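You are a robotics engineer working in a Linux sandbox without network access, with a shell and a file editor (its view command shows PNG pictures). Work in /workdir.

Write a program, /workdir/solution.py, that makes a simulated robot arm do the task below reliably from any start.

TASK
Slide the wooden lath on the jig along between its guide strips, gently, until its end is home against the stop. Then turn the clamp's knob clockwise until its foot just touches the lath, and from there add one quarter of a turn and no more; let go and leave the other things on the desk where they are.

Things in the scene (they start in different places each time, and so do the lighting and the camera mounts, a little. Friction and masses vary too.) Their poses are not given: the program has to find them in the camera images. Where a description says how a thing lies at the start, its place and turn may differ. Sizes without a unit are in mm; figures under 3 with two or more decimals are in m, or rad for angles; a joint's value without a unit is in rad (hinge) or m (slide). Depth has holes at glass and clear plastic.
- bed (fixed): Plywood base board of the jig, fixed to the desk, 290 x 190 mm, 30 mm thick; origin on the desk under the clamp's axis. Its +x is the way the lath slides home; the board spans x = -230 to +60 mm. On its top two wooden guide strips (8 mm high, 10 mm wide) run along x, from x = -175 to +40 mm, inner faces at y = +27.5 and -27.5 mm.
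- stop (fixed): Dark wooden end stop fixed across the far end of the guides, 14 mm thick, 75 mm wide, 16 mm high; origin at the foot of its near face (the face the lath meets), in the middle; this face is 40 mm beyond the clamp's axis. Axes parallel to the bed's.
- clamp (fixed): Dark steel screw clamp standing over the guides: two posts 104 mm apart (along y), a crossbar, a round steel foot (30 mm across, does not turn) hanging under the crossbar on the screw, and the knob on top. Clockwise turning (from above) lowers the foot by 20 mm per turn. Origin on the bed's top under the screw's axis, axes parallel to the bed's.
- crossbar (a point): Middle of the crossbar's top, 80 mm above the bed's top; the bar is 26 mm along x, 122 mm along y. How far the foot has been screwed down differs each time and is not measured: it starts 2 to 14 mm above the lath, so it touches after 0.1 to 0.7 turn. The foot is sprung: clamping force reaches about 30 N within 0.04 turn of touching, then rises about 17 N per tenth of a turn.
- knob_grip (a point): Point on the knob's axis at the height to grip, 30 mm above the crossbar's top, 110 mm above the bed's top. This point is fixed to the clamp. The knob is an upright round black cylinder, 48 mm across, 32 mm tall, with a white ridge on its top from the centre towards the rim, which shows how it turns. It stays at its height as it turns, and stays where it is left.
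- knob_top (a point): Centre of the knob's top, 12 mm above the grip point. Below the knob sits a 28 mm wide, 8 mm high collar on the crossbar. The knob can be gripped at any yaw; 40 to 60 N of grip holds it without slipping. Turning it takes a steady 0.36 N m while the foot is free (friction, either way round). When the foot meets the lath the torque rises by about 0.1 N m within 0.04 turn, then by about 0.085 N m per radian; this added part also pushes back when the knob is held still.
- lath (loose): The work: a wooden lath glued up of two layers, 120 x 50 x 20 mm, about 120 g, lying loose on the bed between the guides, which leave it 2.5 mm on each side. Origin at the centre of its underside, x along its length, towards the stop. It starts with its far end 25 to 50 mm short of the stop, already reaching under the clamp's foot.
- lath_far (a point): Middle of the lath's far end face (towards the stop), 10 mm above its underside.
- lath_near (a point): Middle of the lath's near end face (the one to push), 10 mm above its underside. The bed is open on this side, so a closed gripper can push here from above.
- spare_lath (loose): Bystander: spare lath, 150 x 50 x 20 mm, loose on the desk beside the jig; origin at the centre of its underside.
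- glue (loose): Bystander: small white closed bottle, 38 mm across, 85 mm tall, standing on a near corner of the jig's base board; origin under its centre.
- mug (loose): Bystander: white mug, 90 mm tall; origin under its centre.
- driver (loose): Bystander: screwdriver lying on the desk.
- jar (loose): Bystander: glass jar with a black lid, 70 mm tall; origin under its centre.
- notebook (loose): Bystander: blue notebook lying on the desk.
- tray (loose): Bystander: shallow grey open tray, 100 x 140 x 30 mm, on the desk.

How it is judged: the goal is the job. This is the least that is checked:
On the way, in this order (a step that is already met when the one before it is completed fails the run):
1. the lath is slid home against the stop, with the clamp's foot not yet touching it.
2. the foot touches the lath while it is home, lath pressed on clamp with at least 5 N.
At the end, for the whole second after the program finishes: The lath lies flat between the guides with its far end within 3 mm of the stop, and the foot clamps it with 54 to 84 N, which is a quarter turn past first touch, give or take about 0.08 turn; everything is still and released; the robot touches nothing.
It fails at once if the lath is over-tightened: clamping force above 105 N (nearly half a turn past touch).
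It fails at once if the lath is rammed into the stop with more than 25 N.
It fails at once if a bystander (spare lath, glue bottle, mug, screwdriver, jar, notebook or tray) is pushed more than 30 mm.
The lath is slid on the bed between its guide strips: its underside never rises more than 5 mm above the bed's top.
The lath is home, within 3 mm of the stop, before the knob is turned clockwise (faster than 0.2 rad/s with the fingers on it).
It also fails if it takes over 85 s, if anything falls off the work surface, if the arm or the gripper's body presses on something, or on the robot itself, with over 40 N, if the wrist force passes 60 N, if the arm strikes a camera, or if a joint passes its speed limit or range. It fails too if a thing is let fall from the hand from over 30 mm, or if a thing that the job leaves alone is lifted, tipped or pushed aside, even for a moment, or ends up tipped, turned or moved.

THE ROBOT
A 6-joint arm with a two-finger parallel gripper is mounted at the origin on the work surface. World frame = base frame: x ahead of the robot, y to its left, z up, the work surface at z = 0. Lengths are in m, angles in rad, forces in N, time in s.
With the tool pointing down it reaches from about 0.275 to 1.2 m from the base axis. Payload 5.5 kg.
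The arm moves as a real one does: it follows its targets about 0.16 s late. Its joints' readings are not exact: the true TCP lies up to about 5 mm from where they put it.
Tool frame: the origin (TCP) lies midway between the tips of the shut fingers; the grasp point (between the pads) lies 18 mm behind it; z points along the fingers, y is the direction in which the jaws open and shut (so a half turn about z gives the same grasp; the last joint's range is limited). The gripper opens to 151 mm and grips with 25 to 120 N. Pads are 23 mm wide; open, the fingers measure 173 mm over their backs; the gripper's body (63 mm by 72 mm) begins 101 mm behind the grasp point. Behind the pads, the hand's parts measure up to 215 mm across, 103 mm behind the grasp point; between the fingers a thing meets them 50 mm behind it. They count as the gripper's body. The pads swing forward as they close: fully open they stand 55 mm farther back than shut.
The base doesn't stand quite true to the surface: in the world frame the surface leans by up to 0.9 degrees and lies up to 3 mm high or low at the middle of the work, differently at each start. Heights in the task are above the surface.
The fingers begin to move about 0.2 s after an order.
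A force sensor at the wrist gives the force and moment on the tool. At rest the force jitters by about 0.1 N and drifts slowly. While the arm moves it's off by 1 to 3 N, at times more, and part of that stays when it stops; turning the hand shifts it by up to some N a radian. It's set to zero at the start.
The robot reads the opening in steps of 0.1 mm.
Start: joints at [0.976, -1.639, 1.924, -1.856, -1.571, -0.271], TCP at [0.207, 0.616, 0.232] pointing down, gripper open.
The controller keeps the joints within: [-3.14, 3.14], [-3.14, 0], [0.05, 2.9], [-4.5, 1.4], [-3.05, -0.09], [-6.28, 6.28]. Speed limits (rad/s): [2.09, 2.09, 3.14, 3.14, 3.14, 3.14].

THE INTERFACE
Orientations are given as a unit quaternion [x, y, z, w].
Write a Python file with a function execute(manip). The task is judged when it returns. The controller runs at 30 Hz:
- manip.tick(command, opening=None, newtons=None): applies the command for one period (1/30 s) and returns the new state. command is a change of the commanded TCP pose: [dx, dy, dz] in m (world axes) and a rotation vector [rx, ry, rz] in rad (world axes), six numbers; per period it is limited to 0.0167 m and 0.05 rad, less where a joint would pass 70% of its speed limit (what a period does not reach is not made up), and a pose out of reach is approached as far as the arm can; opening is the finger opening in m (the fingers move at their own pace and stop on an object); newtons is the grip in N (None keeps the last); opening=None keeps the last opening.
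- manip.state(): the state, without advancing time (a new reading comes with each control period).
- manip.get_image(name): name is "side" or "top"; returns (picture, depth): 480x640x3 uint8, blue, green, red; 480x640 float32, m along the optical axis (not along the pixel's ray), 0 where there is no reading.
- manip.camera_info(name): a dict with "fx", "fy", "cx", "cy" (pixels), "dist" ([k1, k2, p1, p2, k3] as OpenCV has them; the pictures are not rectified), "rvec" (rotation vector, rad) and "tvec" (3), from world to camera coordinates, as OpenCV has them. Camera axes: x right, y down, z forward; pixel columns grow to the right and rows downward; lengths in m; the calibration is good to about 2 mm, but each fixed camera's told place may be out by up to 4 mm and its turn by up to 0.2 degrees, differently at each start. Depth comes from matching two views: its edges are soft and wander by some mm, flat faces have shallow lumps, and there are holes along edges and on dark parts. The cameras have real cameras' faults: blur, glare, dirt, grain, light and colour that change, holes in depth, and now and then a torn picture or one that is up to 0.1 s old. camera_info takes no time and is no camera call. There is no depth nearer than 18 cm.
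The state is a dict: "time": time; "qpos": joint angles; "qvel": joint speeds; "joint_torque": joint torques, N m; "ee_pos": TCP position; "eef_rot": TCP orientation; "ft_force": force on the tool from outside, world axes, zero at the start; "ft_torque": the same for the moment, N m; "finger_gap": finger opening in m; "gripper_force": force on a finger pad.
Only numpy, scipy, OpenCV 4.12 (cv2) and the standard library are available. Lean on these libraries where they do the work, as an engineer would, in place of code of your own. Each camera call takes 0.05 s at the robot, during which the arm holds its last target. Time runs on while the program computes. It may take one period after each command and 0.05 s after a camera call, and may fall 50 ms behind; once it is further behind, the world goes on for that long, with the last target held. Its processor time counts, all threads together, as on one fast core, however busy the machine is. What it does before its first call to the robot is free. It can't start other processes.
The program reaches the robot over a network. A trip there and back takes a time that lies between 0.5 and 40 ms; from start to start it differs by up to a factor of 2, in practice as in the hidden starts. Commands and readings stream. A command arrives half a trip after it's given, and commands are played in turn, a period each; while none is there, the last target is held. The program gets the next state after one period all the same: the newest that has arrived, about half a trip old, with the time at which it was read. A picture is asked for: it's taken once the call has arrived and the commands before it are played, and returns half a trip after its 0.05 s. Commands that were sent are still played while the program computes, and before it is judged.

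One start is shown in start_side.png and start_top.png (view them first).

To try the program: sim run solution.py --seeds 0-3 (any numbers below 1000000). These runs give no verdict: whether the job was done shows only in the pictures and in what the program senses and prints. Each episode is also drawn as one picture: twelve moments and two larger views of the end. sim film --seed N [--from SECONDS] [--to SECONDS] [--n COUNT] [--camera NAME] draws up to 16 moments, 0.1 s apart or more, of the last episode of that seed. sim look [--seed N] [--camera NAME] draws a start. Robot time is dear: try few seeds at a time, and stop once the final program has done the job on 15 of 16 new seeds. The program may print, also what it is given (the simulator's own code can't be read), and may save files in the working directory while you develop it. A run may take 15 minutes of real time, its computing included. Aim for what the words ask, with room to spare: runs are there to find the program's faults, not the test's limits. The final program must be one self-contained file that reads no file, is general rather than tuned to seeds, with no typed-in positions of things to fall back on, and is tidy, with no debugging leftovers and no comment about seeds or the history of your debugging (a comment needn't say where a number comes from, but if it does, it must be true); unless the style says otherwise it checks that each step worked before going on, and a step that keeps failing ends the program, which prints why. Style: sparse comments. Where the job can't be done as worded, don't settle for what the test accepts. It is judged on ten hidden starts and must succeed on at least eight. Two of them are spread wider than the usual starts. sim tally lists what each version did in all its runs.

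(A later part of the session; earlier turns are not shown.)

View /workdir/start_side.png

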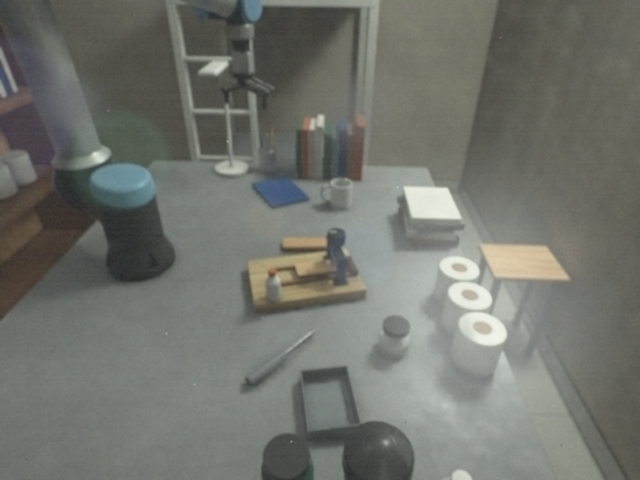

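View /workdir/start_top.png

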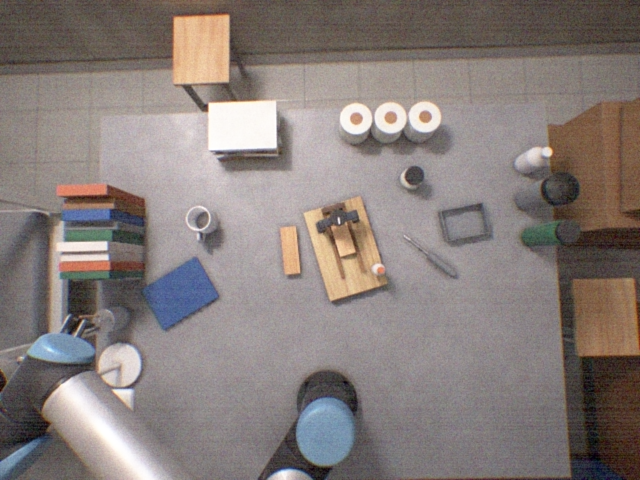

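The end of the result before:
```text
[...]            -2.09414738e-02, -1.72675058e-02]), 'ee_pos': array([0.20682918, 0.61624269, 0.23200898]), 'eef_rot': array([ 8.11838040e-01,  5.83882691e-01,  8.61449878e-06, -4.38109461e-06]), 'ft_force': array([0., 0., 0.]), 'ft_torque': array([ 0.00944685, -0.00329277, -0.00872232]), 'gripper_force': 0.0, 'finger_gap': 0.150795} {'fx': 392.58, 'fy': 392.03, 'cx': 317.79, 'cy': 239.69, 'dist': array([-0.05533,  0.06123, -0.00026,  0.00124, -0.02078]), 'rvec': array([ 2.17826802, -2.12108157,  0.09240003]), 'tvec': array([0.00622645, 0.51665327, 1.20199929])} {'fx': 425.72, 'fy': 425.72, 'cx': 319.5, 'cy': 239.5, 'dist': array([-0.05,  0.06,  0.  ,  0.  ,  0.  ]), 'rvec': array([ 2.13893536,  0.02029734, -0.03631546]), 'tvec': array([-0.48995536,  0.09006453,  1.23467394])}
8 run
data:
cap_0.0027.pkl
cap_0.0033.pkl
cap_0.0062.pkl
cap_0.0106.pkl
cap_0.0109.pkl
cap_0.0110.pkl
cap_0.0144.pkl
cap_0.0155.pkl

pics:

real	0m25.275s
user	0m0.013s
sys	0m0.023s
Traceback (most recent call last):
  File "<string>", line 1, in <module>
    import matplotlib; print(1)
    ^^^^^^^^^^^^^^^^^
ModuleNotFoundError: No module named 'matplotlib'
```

```bash
cd /workdir; cat > view.py <<'E'
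import numpy as np,pickle,cv2,glob
keys='0.0027 0.0155 0.0144 0.0110 0.0106 0.0033 0.0109 0.0062'.split()
def cloud(info,depth):
    K=np.array([[info['fx'],0,info['cx']],[0,info['fy'],info['cy']],[0,0,1]])
    u,v=np.meshgrid(np.arange(640.),np.arange(480.))
    n=cv2.undistortPoints(np.stack([u,v],-1).reshape(-1,1,2),K,info['dist']).reshape(480,640,2)
    P=np.dstack([n*depth[...,None],depth]);R=cv2.Rodrigues(info['rvec'])[0]
    return (P-info['tvec'])@R
for cam in('top','side'):
  T=[]
  for k in keys:
    d=pickle.load(open(f'data/cap_{k}.pkl','rb'))
    im=np.median([a for a,b in d[cam]],0).astype(np.uint8)
    D=np.array([b for a,b in d[cam]]);D[D==0]=np.nan
    dm=np.nanmedian(D,0);print(k,np.nanmedian(np.nanstd(D,0)[200:300,250:400]))
    P=cloud(d[cam+'_info'],dm)
    h=cv2.applyColorMap(np.clip((np.nan_to_num(P[...,2])+.01)/.18*255,0,255).astype(np.uint8),cv2.COLORMAP_TURBO);h[np.isnan(dm)]=0
    s=np.s_[165:325,240:400] if cam=='top' else np.s_[185:345,235:395]
    T.append(np.vstack([cv2.resize(x[s],None,fx=3,fy=3,interpolation=i) for x,i in((im,2),(h,0))]))
  cv2.imwrite(f'v_{cam}.png',np.vstack([np.hstack(T[:4]),np.hstack(T[4:])]))
E
python3 view.py 2>/dev/null
```

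View /workdir/v_top.png

View /workdir/v_side.png

```text
0.0027 0.0026626391
0.0155 0.0027672932
0.0144 0.002747613
0.0110 0.0027626615
0.0106 0.002803289
0.0033 0.0027683289
0.0109 0.0027494396
0.0062 0.002721401
0.0027 0.0034247728
0.0155 0.003375503
0.0144 0.0032443965
0.0110 0.003287337
0.0106 0.0034045223
0.0033 0.003308402
0.0109 0.0036004984
0.0062 0.0032111448
```

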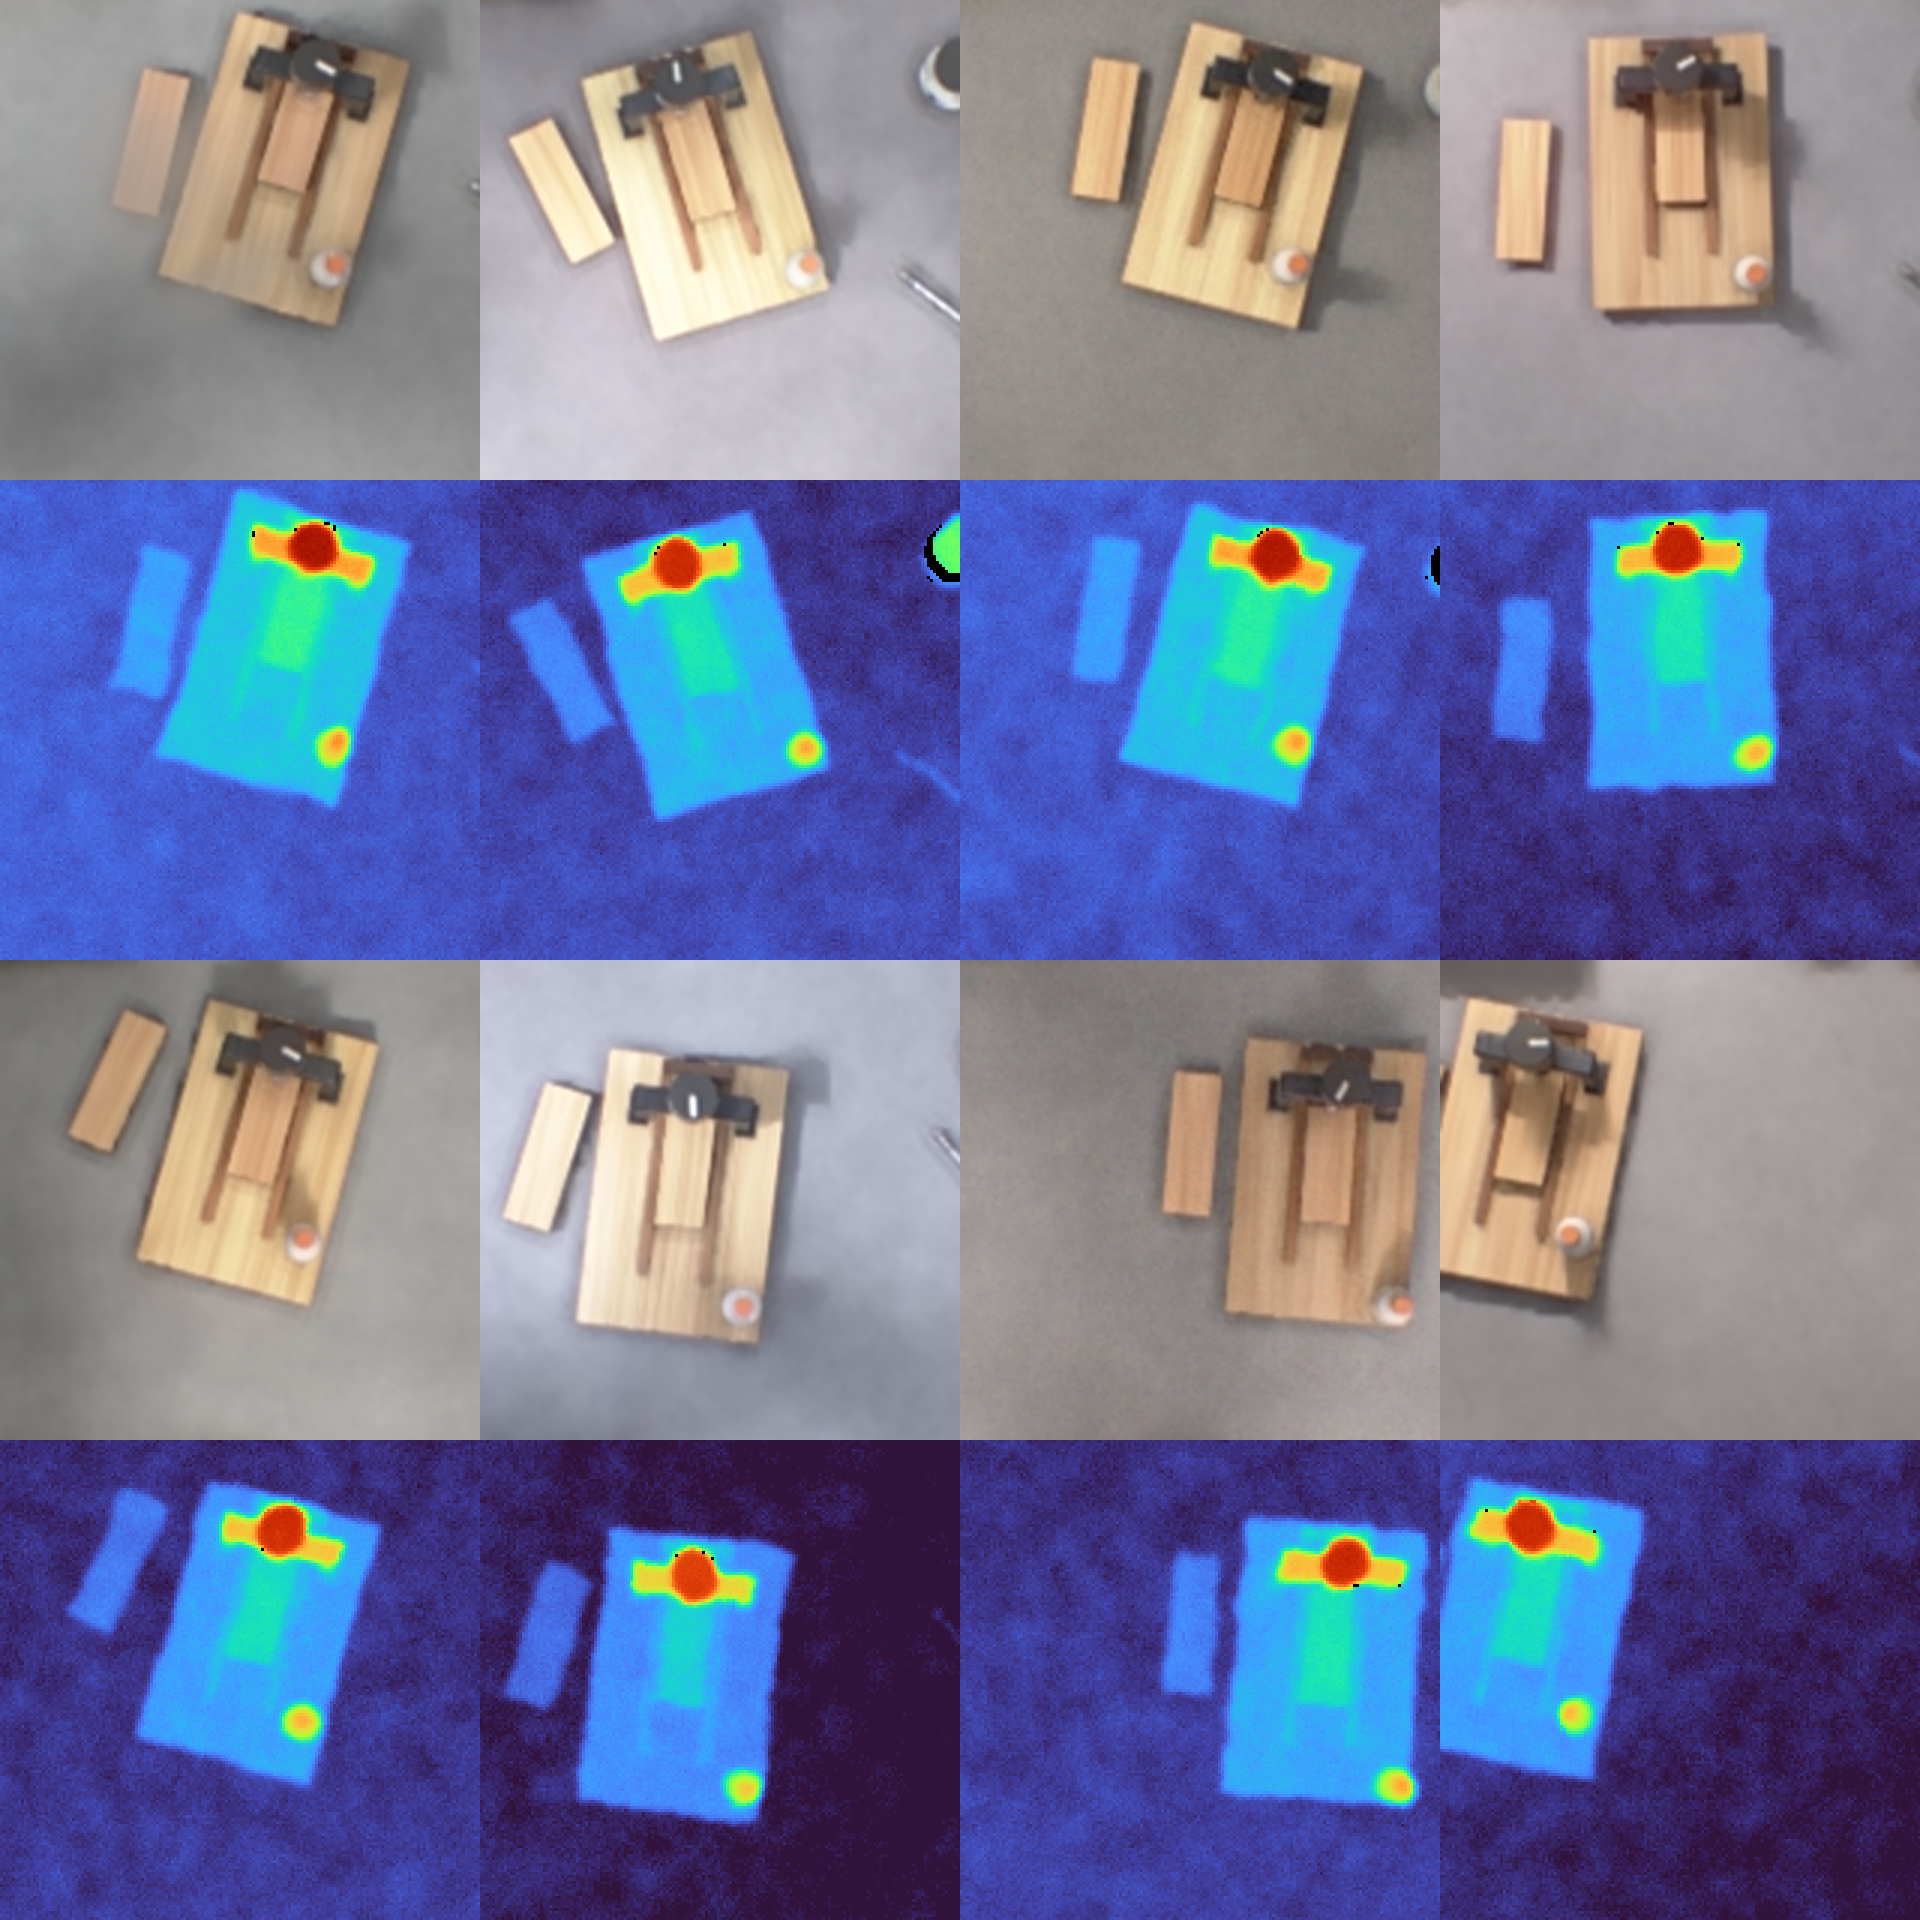

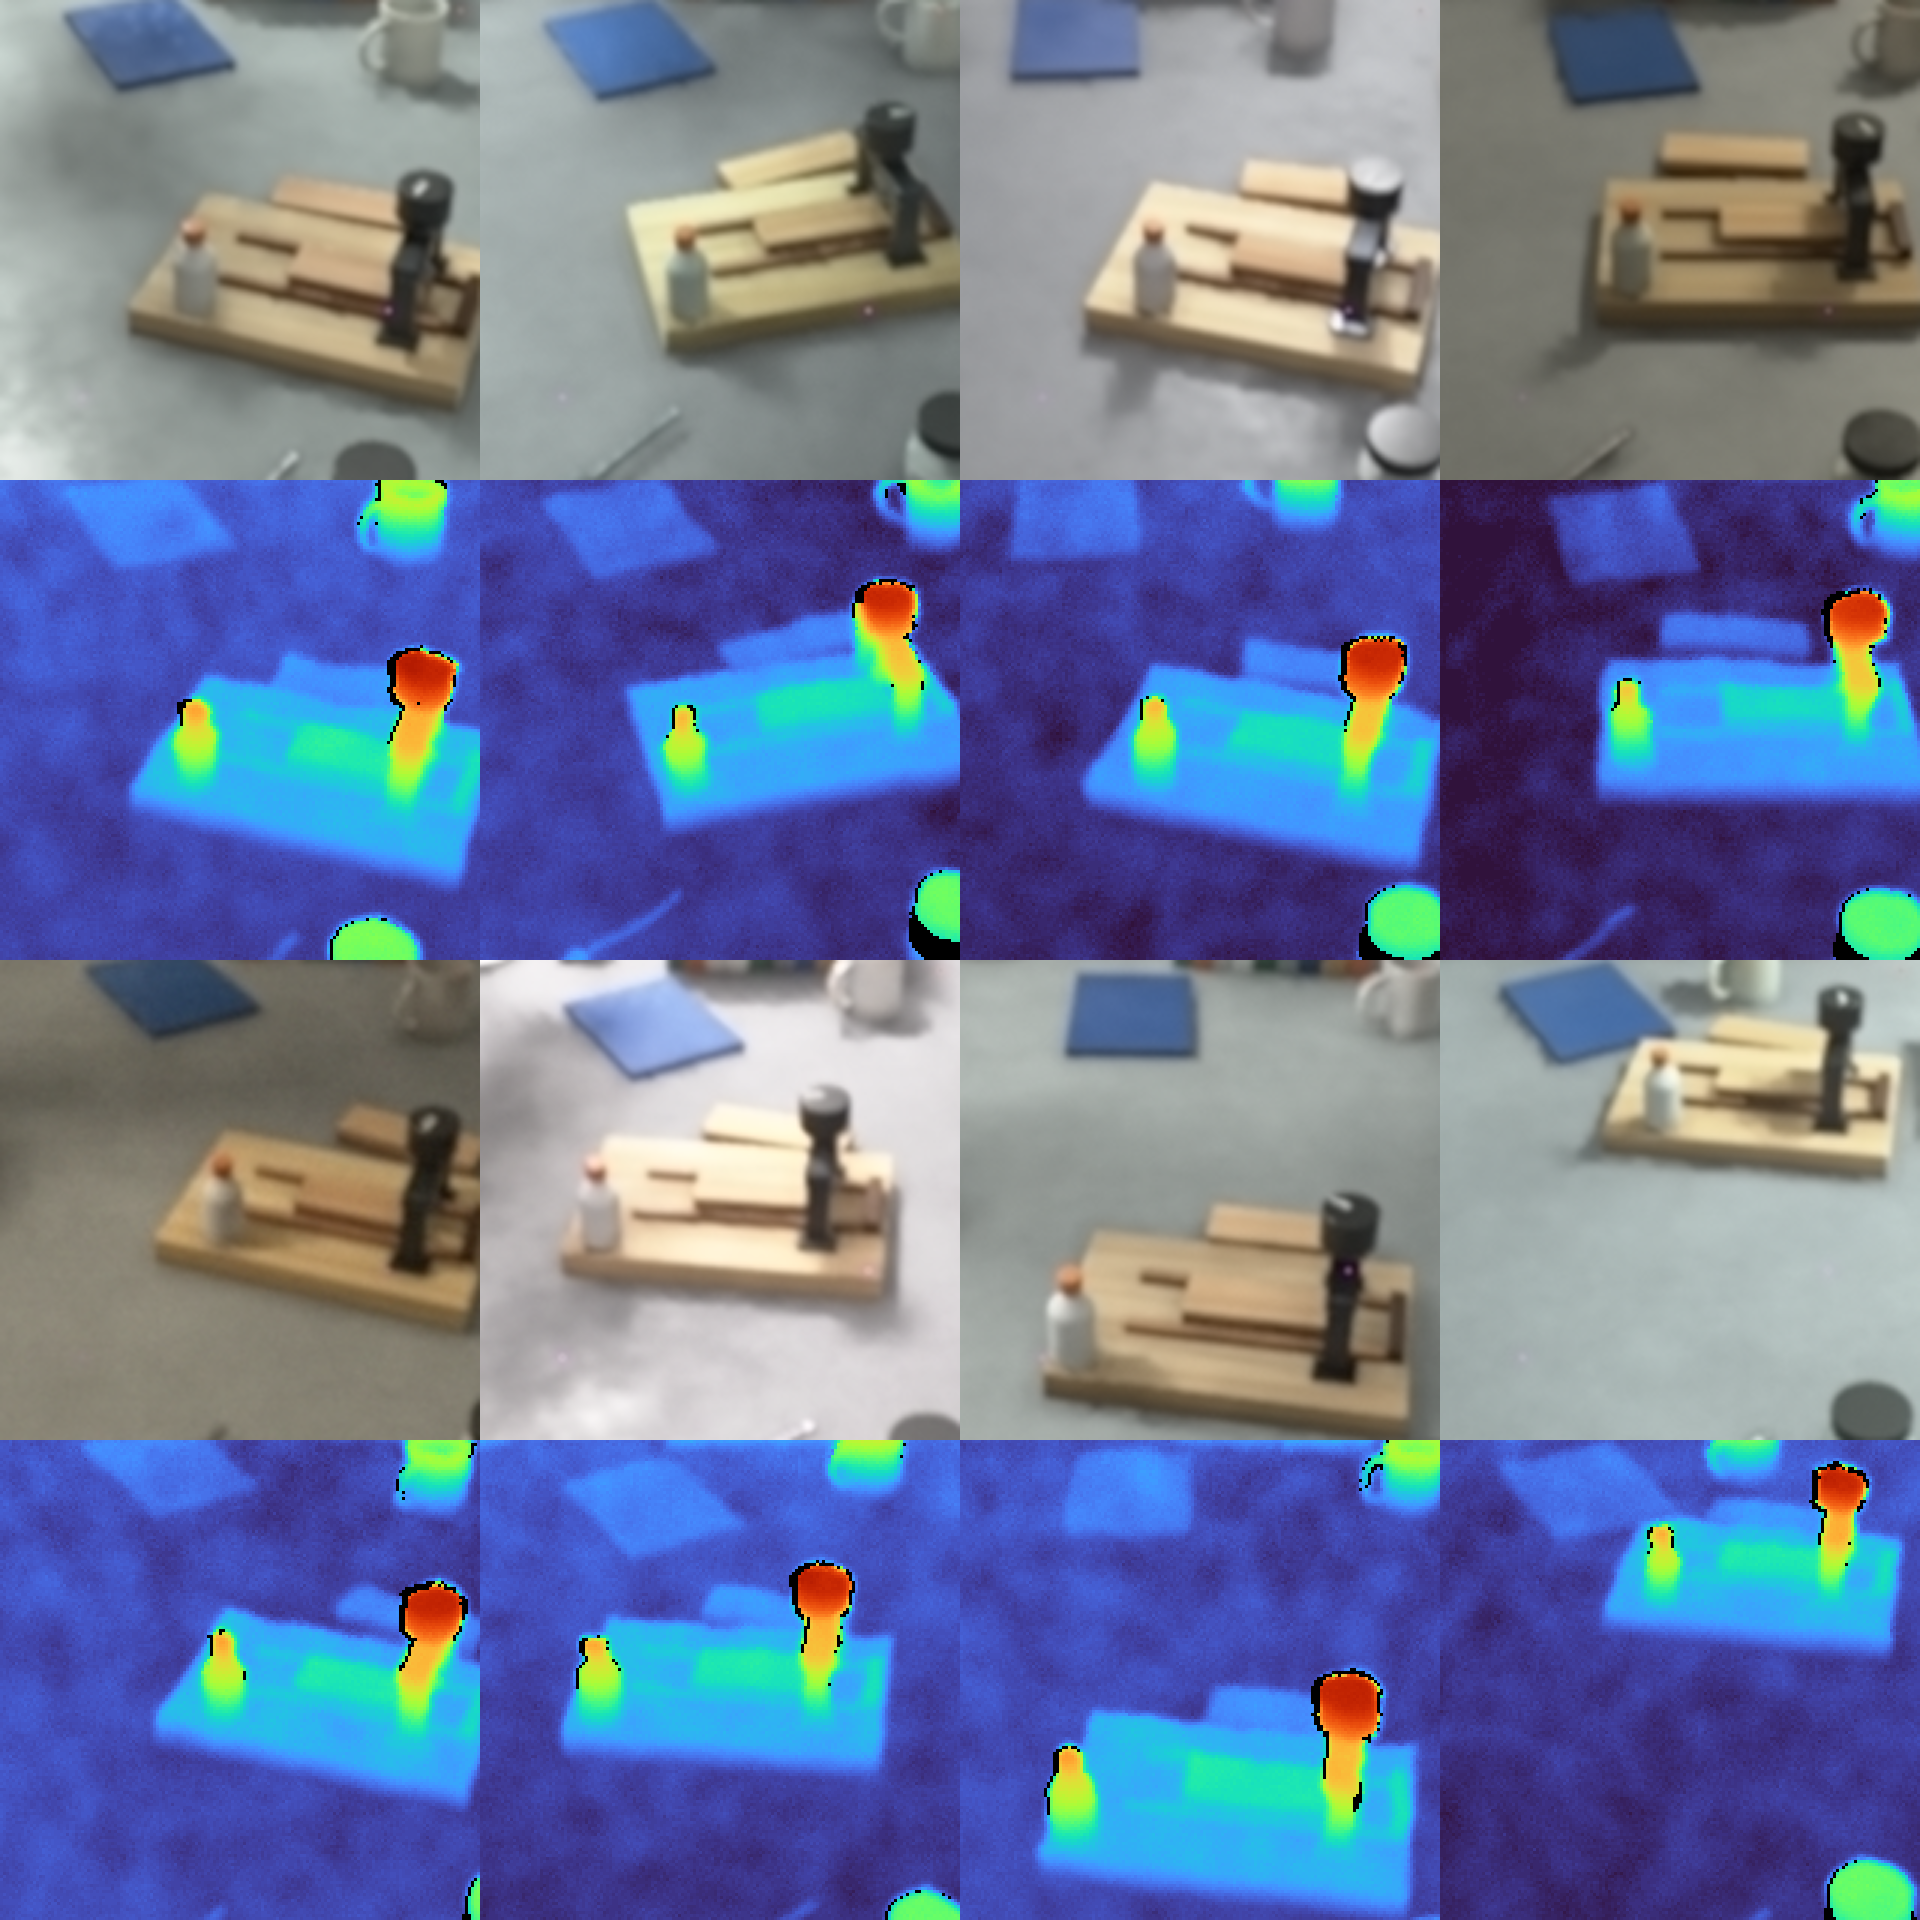

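```bash
cd /workdir; cat > view2.py <<'E'
exec(open('view.py').read().split("for cam")[0])
T=[]
for k in keys[:3]+keys[7:]:
    d=pickle.load(open(f'data/cap_{k}.pkl','rb'))
    P=cloud(d['top_info'],d['top'][0][1])
    h=cv2.applyColorMap(np.clip((P[...,2])/.4*255,0,255).astype(np.uint8),cv2.COLORMAP_TURBO);h[d['top'][0][1]==0]=0
    T.append(np.hstack([d['top'][0][0],h,d['side'][0][0]]))
    Q=cloud(d['side_info'],d['side'][0][1])[d['side'][0][1]>0]
    print(k)
    for x in np.arange(0.05,.6,.05):
        print('%.2f'%x,' '.join('%3d'%(100*np.max(Q[(abs(Q[:,0]-x)<.025)&(abs(Q[:,1]-y)<.025)&(Q[:,2]<.45),2],initial=0)) for y in np.arange(.2,.75,.05)))
cv2.imwrite('v.png',np.vstack(T))
E
python3 view2.py
```

View /workdir/v.png

```text
0.0027
0.05   1   1   1   1   1   1   1   1   3   3   3
0.10   1   1   1   1  44  44  41   1  36  40  43
0.15   1   1   1   1  44  44  44  44  44  44  32
0.20   1   1   1   0   1   1   1   1  44  35   2
0.25   1   1   1   1   1   2   3  37  44  43  14
0.30   1   1   1   2   2   2   2  36  36  36  32
0.35   1   1   2   2   2   2   2   2   1   1   1
0.40   1   1   1   2   2   2   2  16  22  21  22
0.45   1   0   0   2   2   2   1  15  22  22  22
0.50   1   1   0   1   1   1   1  22  22  23  23
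0.55   1   1   1   1   1   1   1  19  21  22  22
0.0155
0.05   1   1   1   1   1   1   1   1   2   3   2
0.10   0   0   0   0  44  43   1  44  35  35  33
0.15   0   1   1   0  44  44  44  44  44  40  33
0.20   0   0   0   0  44  44  44  44  44  34   1
0.25   1   0   0   0   0   1   1  35  44  43  36
0.30   0   0   0   1   1   2   2  35  35  35  10
0.35   0   0   1   1   1   2   1   1   1   0   0
0.40   0   0   1   1   1   1   1  18  20  20  20
0.45   0   0   0   1   1   1   0  20  21  20  20
0.50   1   0   0   0   0   0   0  21  22  22  22
0.55   2   0   0   0   0   0   0  16  20  20  20
0.0144
0.05   0   0   0   0   0   1   1   1   1   1   1
0.10   0   0   0   0  44  43   0  44   2  35  43
0.15   0   0   0   0  44  44  44  44  44  43  42
0.20   0   0   0   0   0   0   0   1  44  42   1
0.25   0   0   0   1   1   1   1   0  44  44  38
0.30   0   0   1   1   1   1   1  35  36  35  12
0.35   0   0   1   2   2   2   2   1   1   1   1
0.40   0   0   1   2   2   2   1   1  21  21  21
0.45   0   0   0   1   1   0   1   9  21  22  21
0.50   0   0   0   0   0   1   1   1  22  22  23
0.55   0   0   0   0   0   5   2   4  21  21  21
0.0062
0.05   0   0   1   1   1   1   0   0   2  38   2
0.10   0   0   1   0  44  43   0   0  39  38  33
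0.15   0   0   0   0  44  44  44  44  44  44  31
0.20   0   0   0   0   0   0   1   1  44  34  30
0.25   0   0   0   0   1   2   1  36  44  43  44
0.30   0   0   1   1   2   2   1  35  36  35  31
0.35   0   1   1   2   1   2   2   1   1   1   1
0.40   3   3   2   1   1   2   2   1  21  22  21
0.45   7   6   4   1   1   1   1   0  21  22  22
0.50   5   4   3   2   8   9   9   7  22  23  23
0.55   5   4   3   2   9   9   9  18  21  22  22
```

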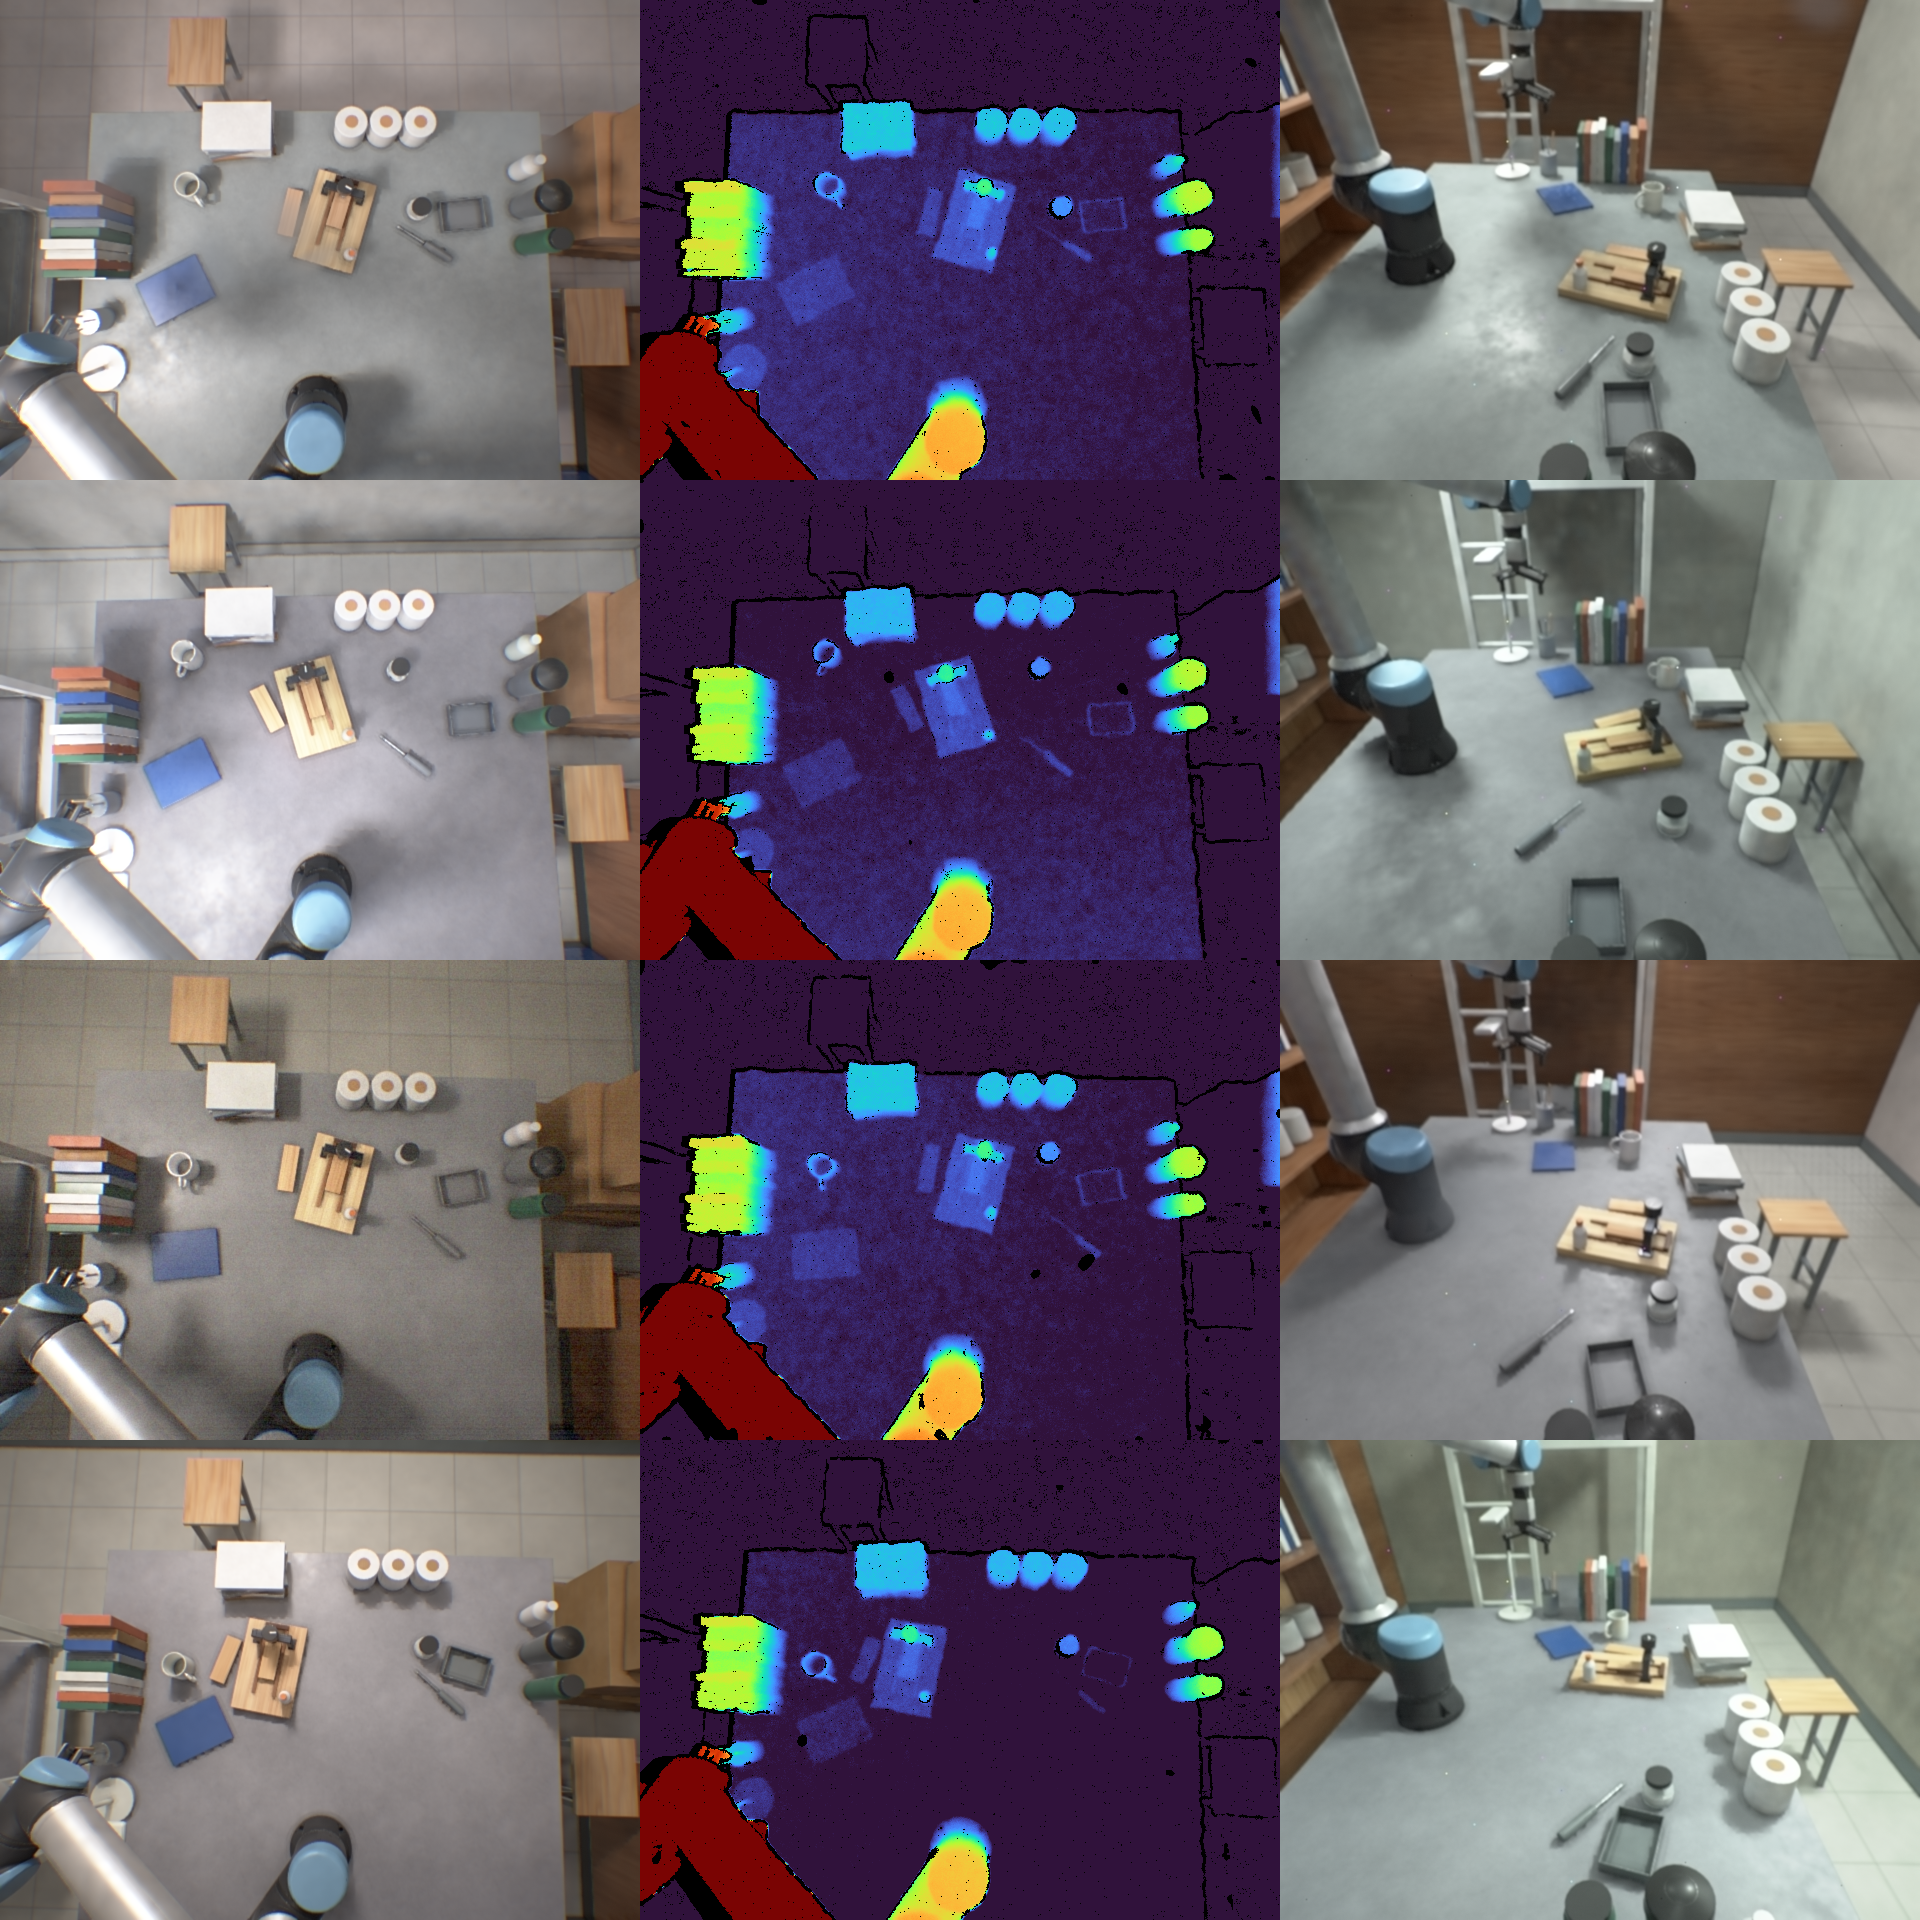

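```bash
cd /workdir; cat > p1.py <<'E'
"""Slide the lath home, then screw the clamp a quarter turn past first touch."""
from dataclasses import dataclass

import cv2
import numpy as np
from scipy import ndimage
from scipy.optimize import least_squares
from scipy.spatial.transform import Rotation
from scipy.special import expit

DT = 1 / 30
TURN = 2 * np.pi

# Jig frame: origin on the bed's top under the screw, x towards the stop.
BED_THICKNESS = 0.030
STOP_X = 0.040
LATH_LENGTH = 0.120
NEAR_END_HOME = STOP_X - LATH_LENGTH
KNOB_WIDTH = 0.048
KNOB_TOP = 0.122


class Failure(Exception):
    pass


# ---------------------------------------------------------------- vision

@dataclass
class Jig:
    origin: np.ndarray
    lean: Rotation
    yaw: float
    gap: float

    @property
    def axes(self):
        return (self.lean * Rotation.from_euler("z", self.yaw)).as_matrix().T

    def world(self, x, y, z):
        return self.origin + np.array([x, y, z]) @ self.axes

    def local(self, point):
        return self.axes @ (point - self.origin)


def median_depth(manip, frames):
    stack = np.sort([manip.get_image("top")[1] for _ in range(frames)], axis=0)
    valid = (stack > 0).sum(axis=0)
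    middle = frames - 1 - valid // 2
    return np.where(valid >= 2, np.take_along_axis(stack, middle[None], 0)[0], 0)


def camera_rays(info, shape):
    """The camera's place and each pixel's ray, scaled to unit depth, in world axes."""
    matrix = np.array([[info["fx"], 0, info["cx"]], [0, info["fy"], info["cy"]], [0, 0, 1]])
    pixels = np.indices(shape, dtype=float)[::-1].reshape(2, -1).T.copy()
    flat = cv2.undistortPoints(pixels[:, None], matrix, np.asarray(info["dist"]))
    rotation = Rotation.from_rotvec(info["rvec"]).as_matrix()
    rays = np.dstack([flat.reshape(*shape, 2), np.ones(shape)]) @ rotation
    return -np.asarray(info["tvec"]) @ rotation, rays


def fit_desk(points):
    """Coefficients of the desk's plane z = a x + b y + c."""
    points = points[np.abs(points[:, 2]) < 0.04][::7]
    if len(points) < 500:
        raise Failure("the desk is not visible in the depth picture")
    design = np.c_[points[:, :2], np.ones(len(points))]
    plane = np.array([0, 0, np.median(points[:, 2])])
    for band in (0.02, 0.012, 0.008, 0.005, 0.005):
        near = np.abs(design @ plane - points[:, 2]) < band
        plane = np.linalg.lstsq(design[near], points[near, 2], rcond=None)[0]
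    return plane


def jig_heights(params, foot, slant, blur):
    """Height above the desk at which rays (foot + slant * height) meet the jig."""
    x0, y0, yaw, gap = params
    turn = np.array([[np.cos(yaw), -np.sin(yaw)], [np.sin(yaw), np.cos(yaw)]])
    foot, slant = (foot - [x0, y0]) @ turn, slant @ turn

    def box(x_min, x_max, half_width, y_offset=0.0):
        return lambda x, y: np.minimum(np.minimum(x - x_min, x_max - x),
                                       half_width - np.abs(np.abs(y) - y_offset))

    def knob(x, y):
        return KNOB_WIDTH / 2 - np.hypot(x, y)

    layers = [(0.0, box(-0.230, 0.060, 0.095)),
              (0.008, box(-0.175, STOP_X, 0.005, 0.0325)),
              (0.016, box(STOP_X, STOP_X + 0.014, 0.0375)),
              (0.020, box(NEAR_END_HOME - gap, STOP_X - gap, 0.025)),
              (0.080, box(-0.013, 0.013, 0.061)),
              (KNOB_TOP - 0.016, knob),
              (KNOB_TOP, knob)]
    seen = np.zeros(len(foot))
    for level, inside in layers:
        height = BED_THICKNESS + level
        seen += expit(inside(*(foot + slant * height).T) / blur) * (height - seen)
    return seen


def find_jig(manip):
    depth = median_depth(manip, 7)
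    eye, rays = camera_rays(manip.camera_info("top"), depth.shape)
    points = eye + rays * depth[..., None]
    valid = depth > 0
    plane = fit_desk(points[valid])
    normal = np.array([-plane[0], -plane[1], 1])
    height = points @ normal - plane[2]
    valid &= (height > -0.02) & (height < 0.19)

    # Each raised patch may be the clamp: try the jig's shape round it at every yaw.
    labels, count = ndimage.label(valid & (height > 0.09))
    points, rays, height, labels = points[valid, :2], rays[valid], height[valid], labels[valid]
    slant = rays[:, :2] / (rays @ normal)[:, None]
    foot = points - slant * height[:, None]

    def misfit(params, chosen, blur):
        return jig_heights(params, foot[chosen], slant[chosen], blur) - height[chosen]

    guesses = []
    sizes = np.bincount(labels, minlength=count + 1)
    for label in np.flatnonzero((sizes > 120) & (sizes < 1500)):
        centre = points[labels == label].mean(axis=0)
        around = np.flatnonzero(np.hypot(*(points - centre).T) < 0.24)[::17]
        for yaw in np.arange(-np.pi, np.pi, TURN / 36):
            params = [*centre, yaw, 0.0375]
            gain = (np.abs(height[around]) - np.abs(misfit(params, around, 0.003))).sum()
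            guesses.append((gain, params))
    if not guesses:
        raise Failure("no clamp is visible")
    params = max(guesses)[1]

    for blur, stride in ((0.004, 5), (0.002, 1)):
        along = np.array([np.cos(params[2]), np.sin(params[2])])
        offset = points - params[:2]
        chosen = np.flatnonzero((np.abs(offset @ along + 0.085) < 0.160)
                                & (np.abs(offset @ [-along[1], along[0]]) < 0.107))[::stride]
        fit = least_squares(misfit, params, args=(chosen, blur), loss="cauchy", f_scale=0.008,
                            x_scale=[1, 1, 8, 2], ftol=1e-5, max_nfev=25)
        params = fit.x
    agreement = np.mean(np.abs(fit.fun) < 0.008)
    if agreement < 0.75 or not -0.01 < params[3] < 0.08:
        raise Failure(f"the jig and lath do not match the depth picture ({agreement:.0%} agrees)")

    lean = Rotation.align_vectors([normal], [[0, 0, 1]])[0]
    origin = np.array([*params[:2], plane @ [*params[:2], 1] + BED_THICKNESS])
    return Jig(origin, lean, params[2], params[3])
E
cat > tp.py <<'E'
import pickle,time,numpy as np
src=open('p1.py').read().replace("    if agreement <","    print('agree',round(agreement,3),end=' ')\n    if agreement <")
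exec(src)
class M:
    def __init__(s,d): s.d=d;s.i=0
    def get_image(s,n): s.i+=1;return s.d[n][s.i%7]
    def camera_info(s,n): return s.d[n+'_info']
for k in '0.0027 0.0155 0.0144 0.0110 0.0106 0.0033 0.0109 0.0062'.split():
    m=M(pickle.load(open(f'data/cap_{k}.pkl','rb')));t=time.process_time()
    j=find_jig(m);print(j.origin.round(4),np.degrees(j.lean.as_rotvec()).round(2),round(np.degrees(j.yaw),1),round(j.gap*1e3,1),round(time.process_time()-t,2))
E
OMP_NUM_THREADS=1 python3 tp.py
```

```text
agree 0.907 [ 0.6578 -0.0827  0.0378] [0.54 0.02 0.  ] -16.4 27.5 0.2
agree 0.932 [0.6431 0.0376 0.0297] [0.1  0.86 0.  ] 15.7 39.7 0.18
agree 0.897 [ 0.6547 -0.0801  0.0364] [ 0.57 -0.25  0.  ] -14.5 38.8 0.16
agree 0.908 [0.6388 0.0216 0.0317] [ 0.13 -0.85  0.  ] 3.1 39.5 0.18
agree 0.927 [ 0.6455 -0.0285  0.0273] [-0.05  0.5   0.  ] -14.6 41.9 0.16
agree 0.92 [0.5833 0.0168 0.0215] [0.79 0.09 0.  ] -8.0 39.4 0.18
agree 0.908 [ 0.6127 -0.1503  0.0283] [0.08 0.6  0.  ] -4.5 52.0 0.17
agree 0.91 [0.6358 0.1608 0.0285] [ 0.68 -0.57  0.  ] -9.8 41.0 0.17
```

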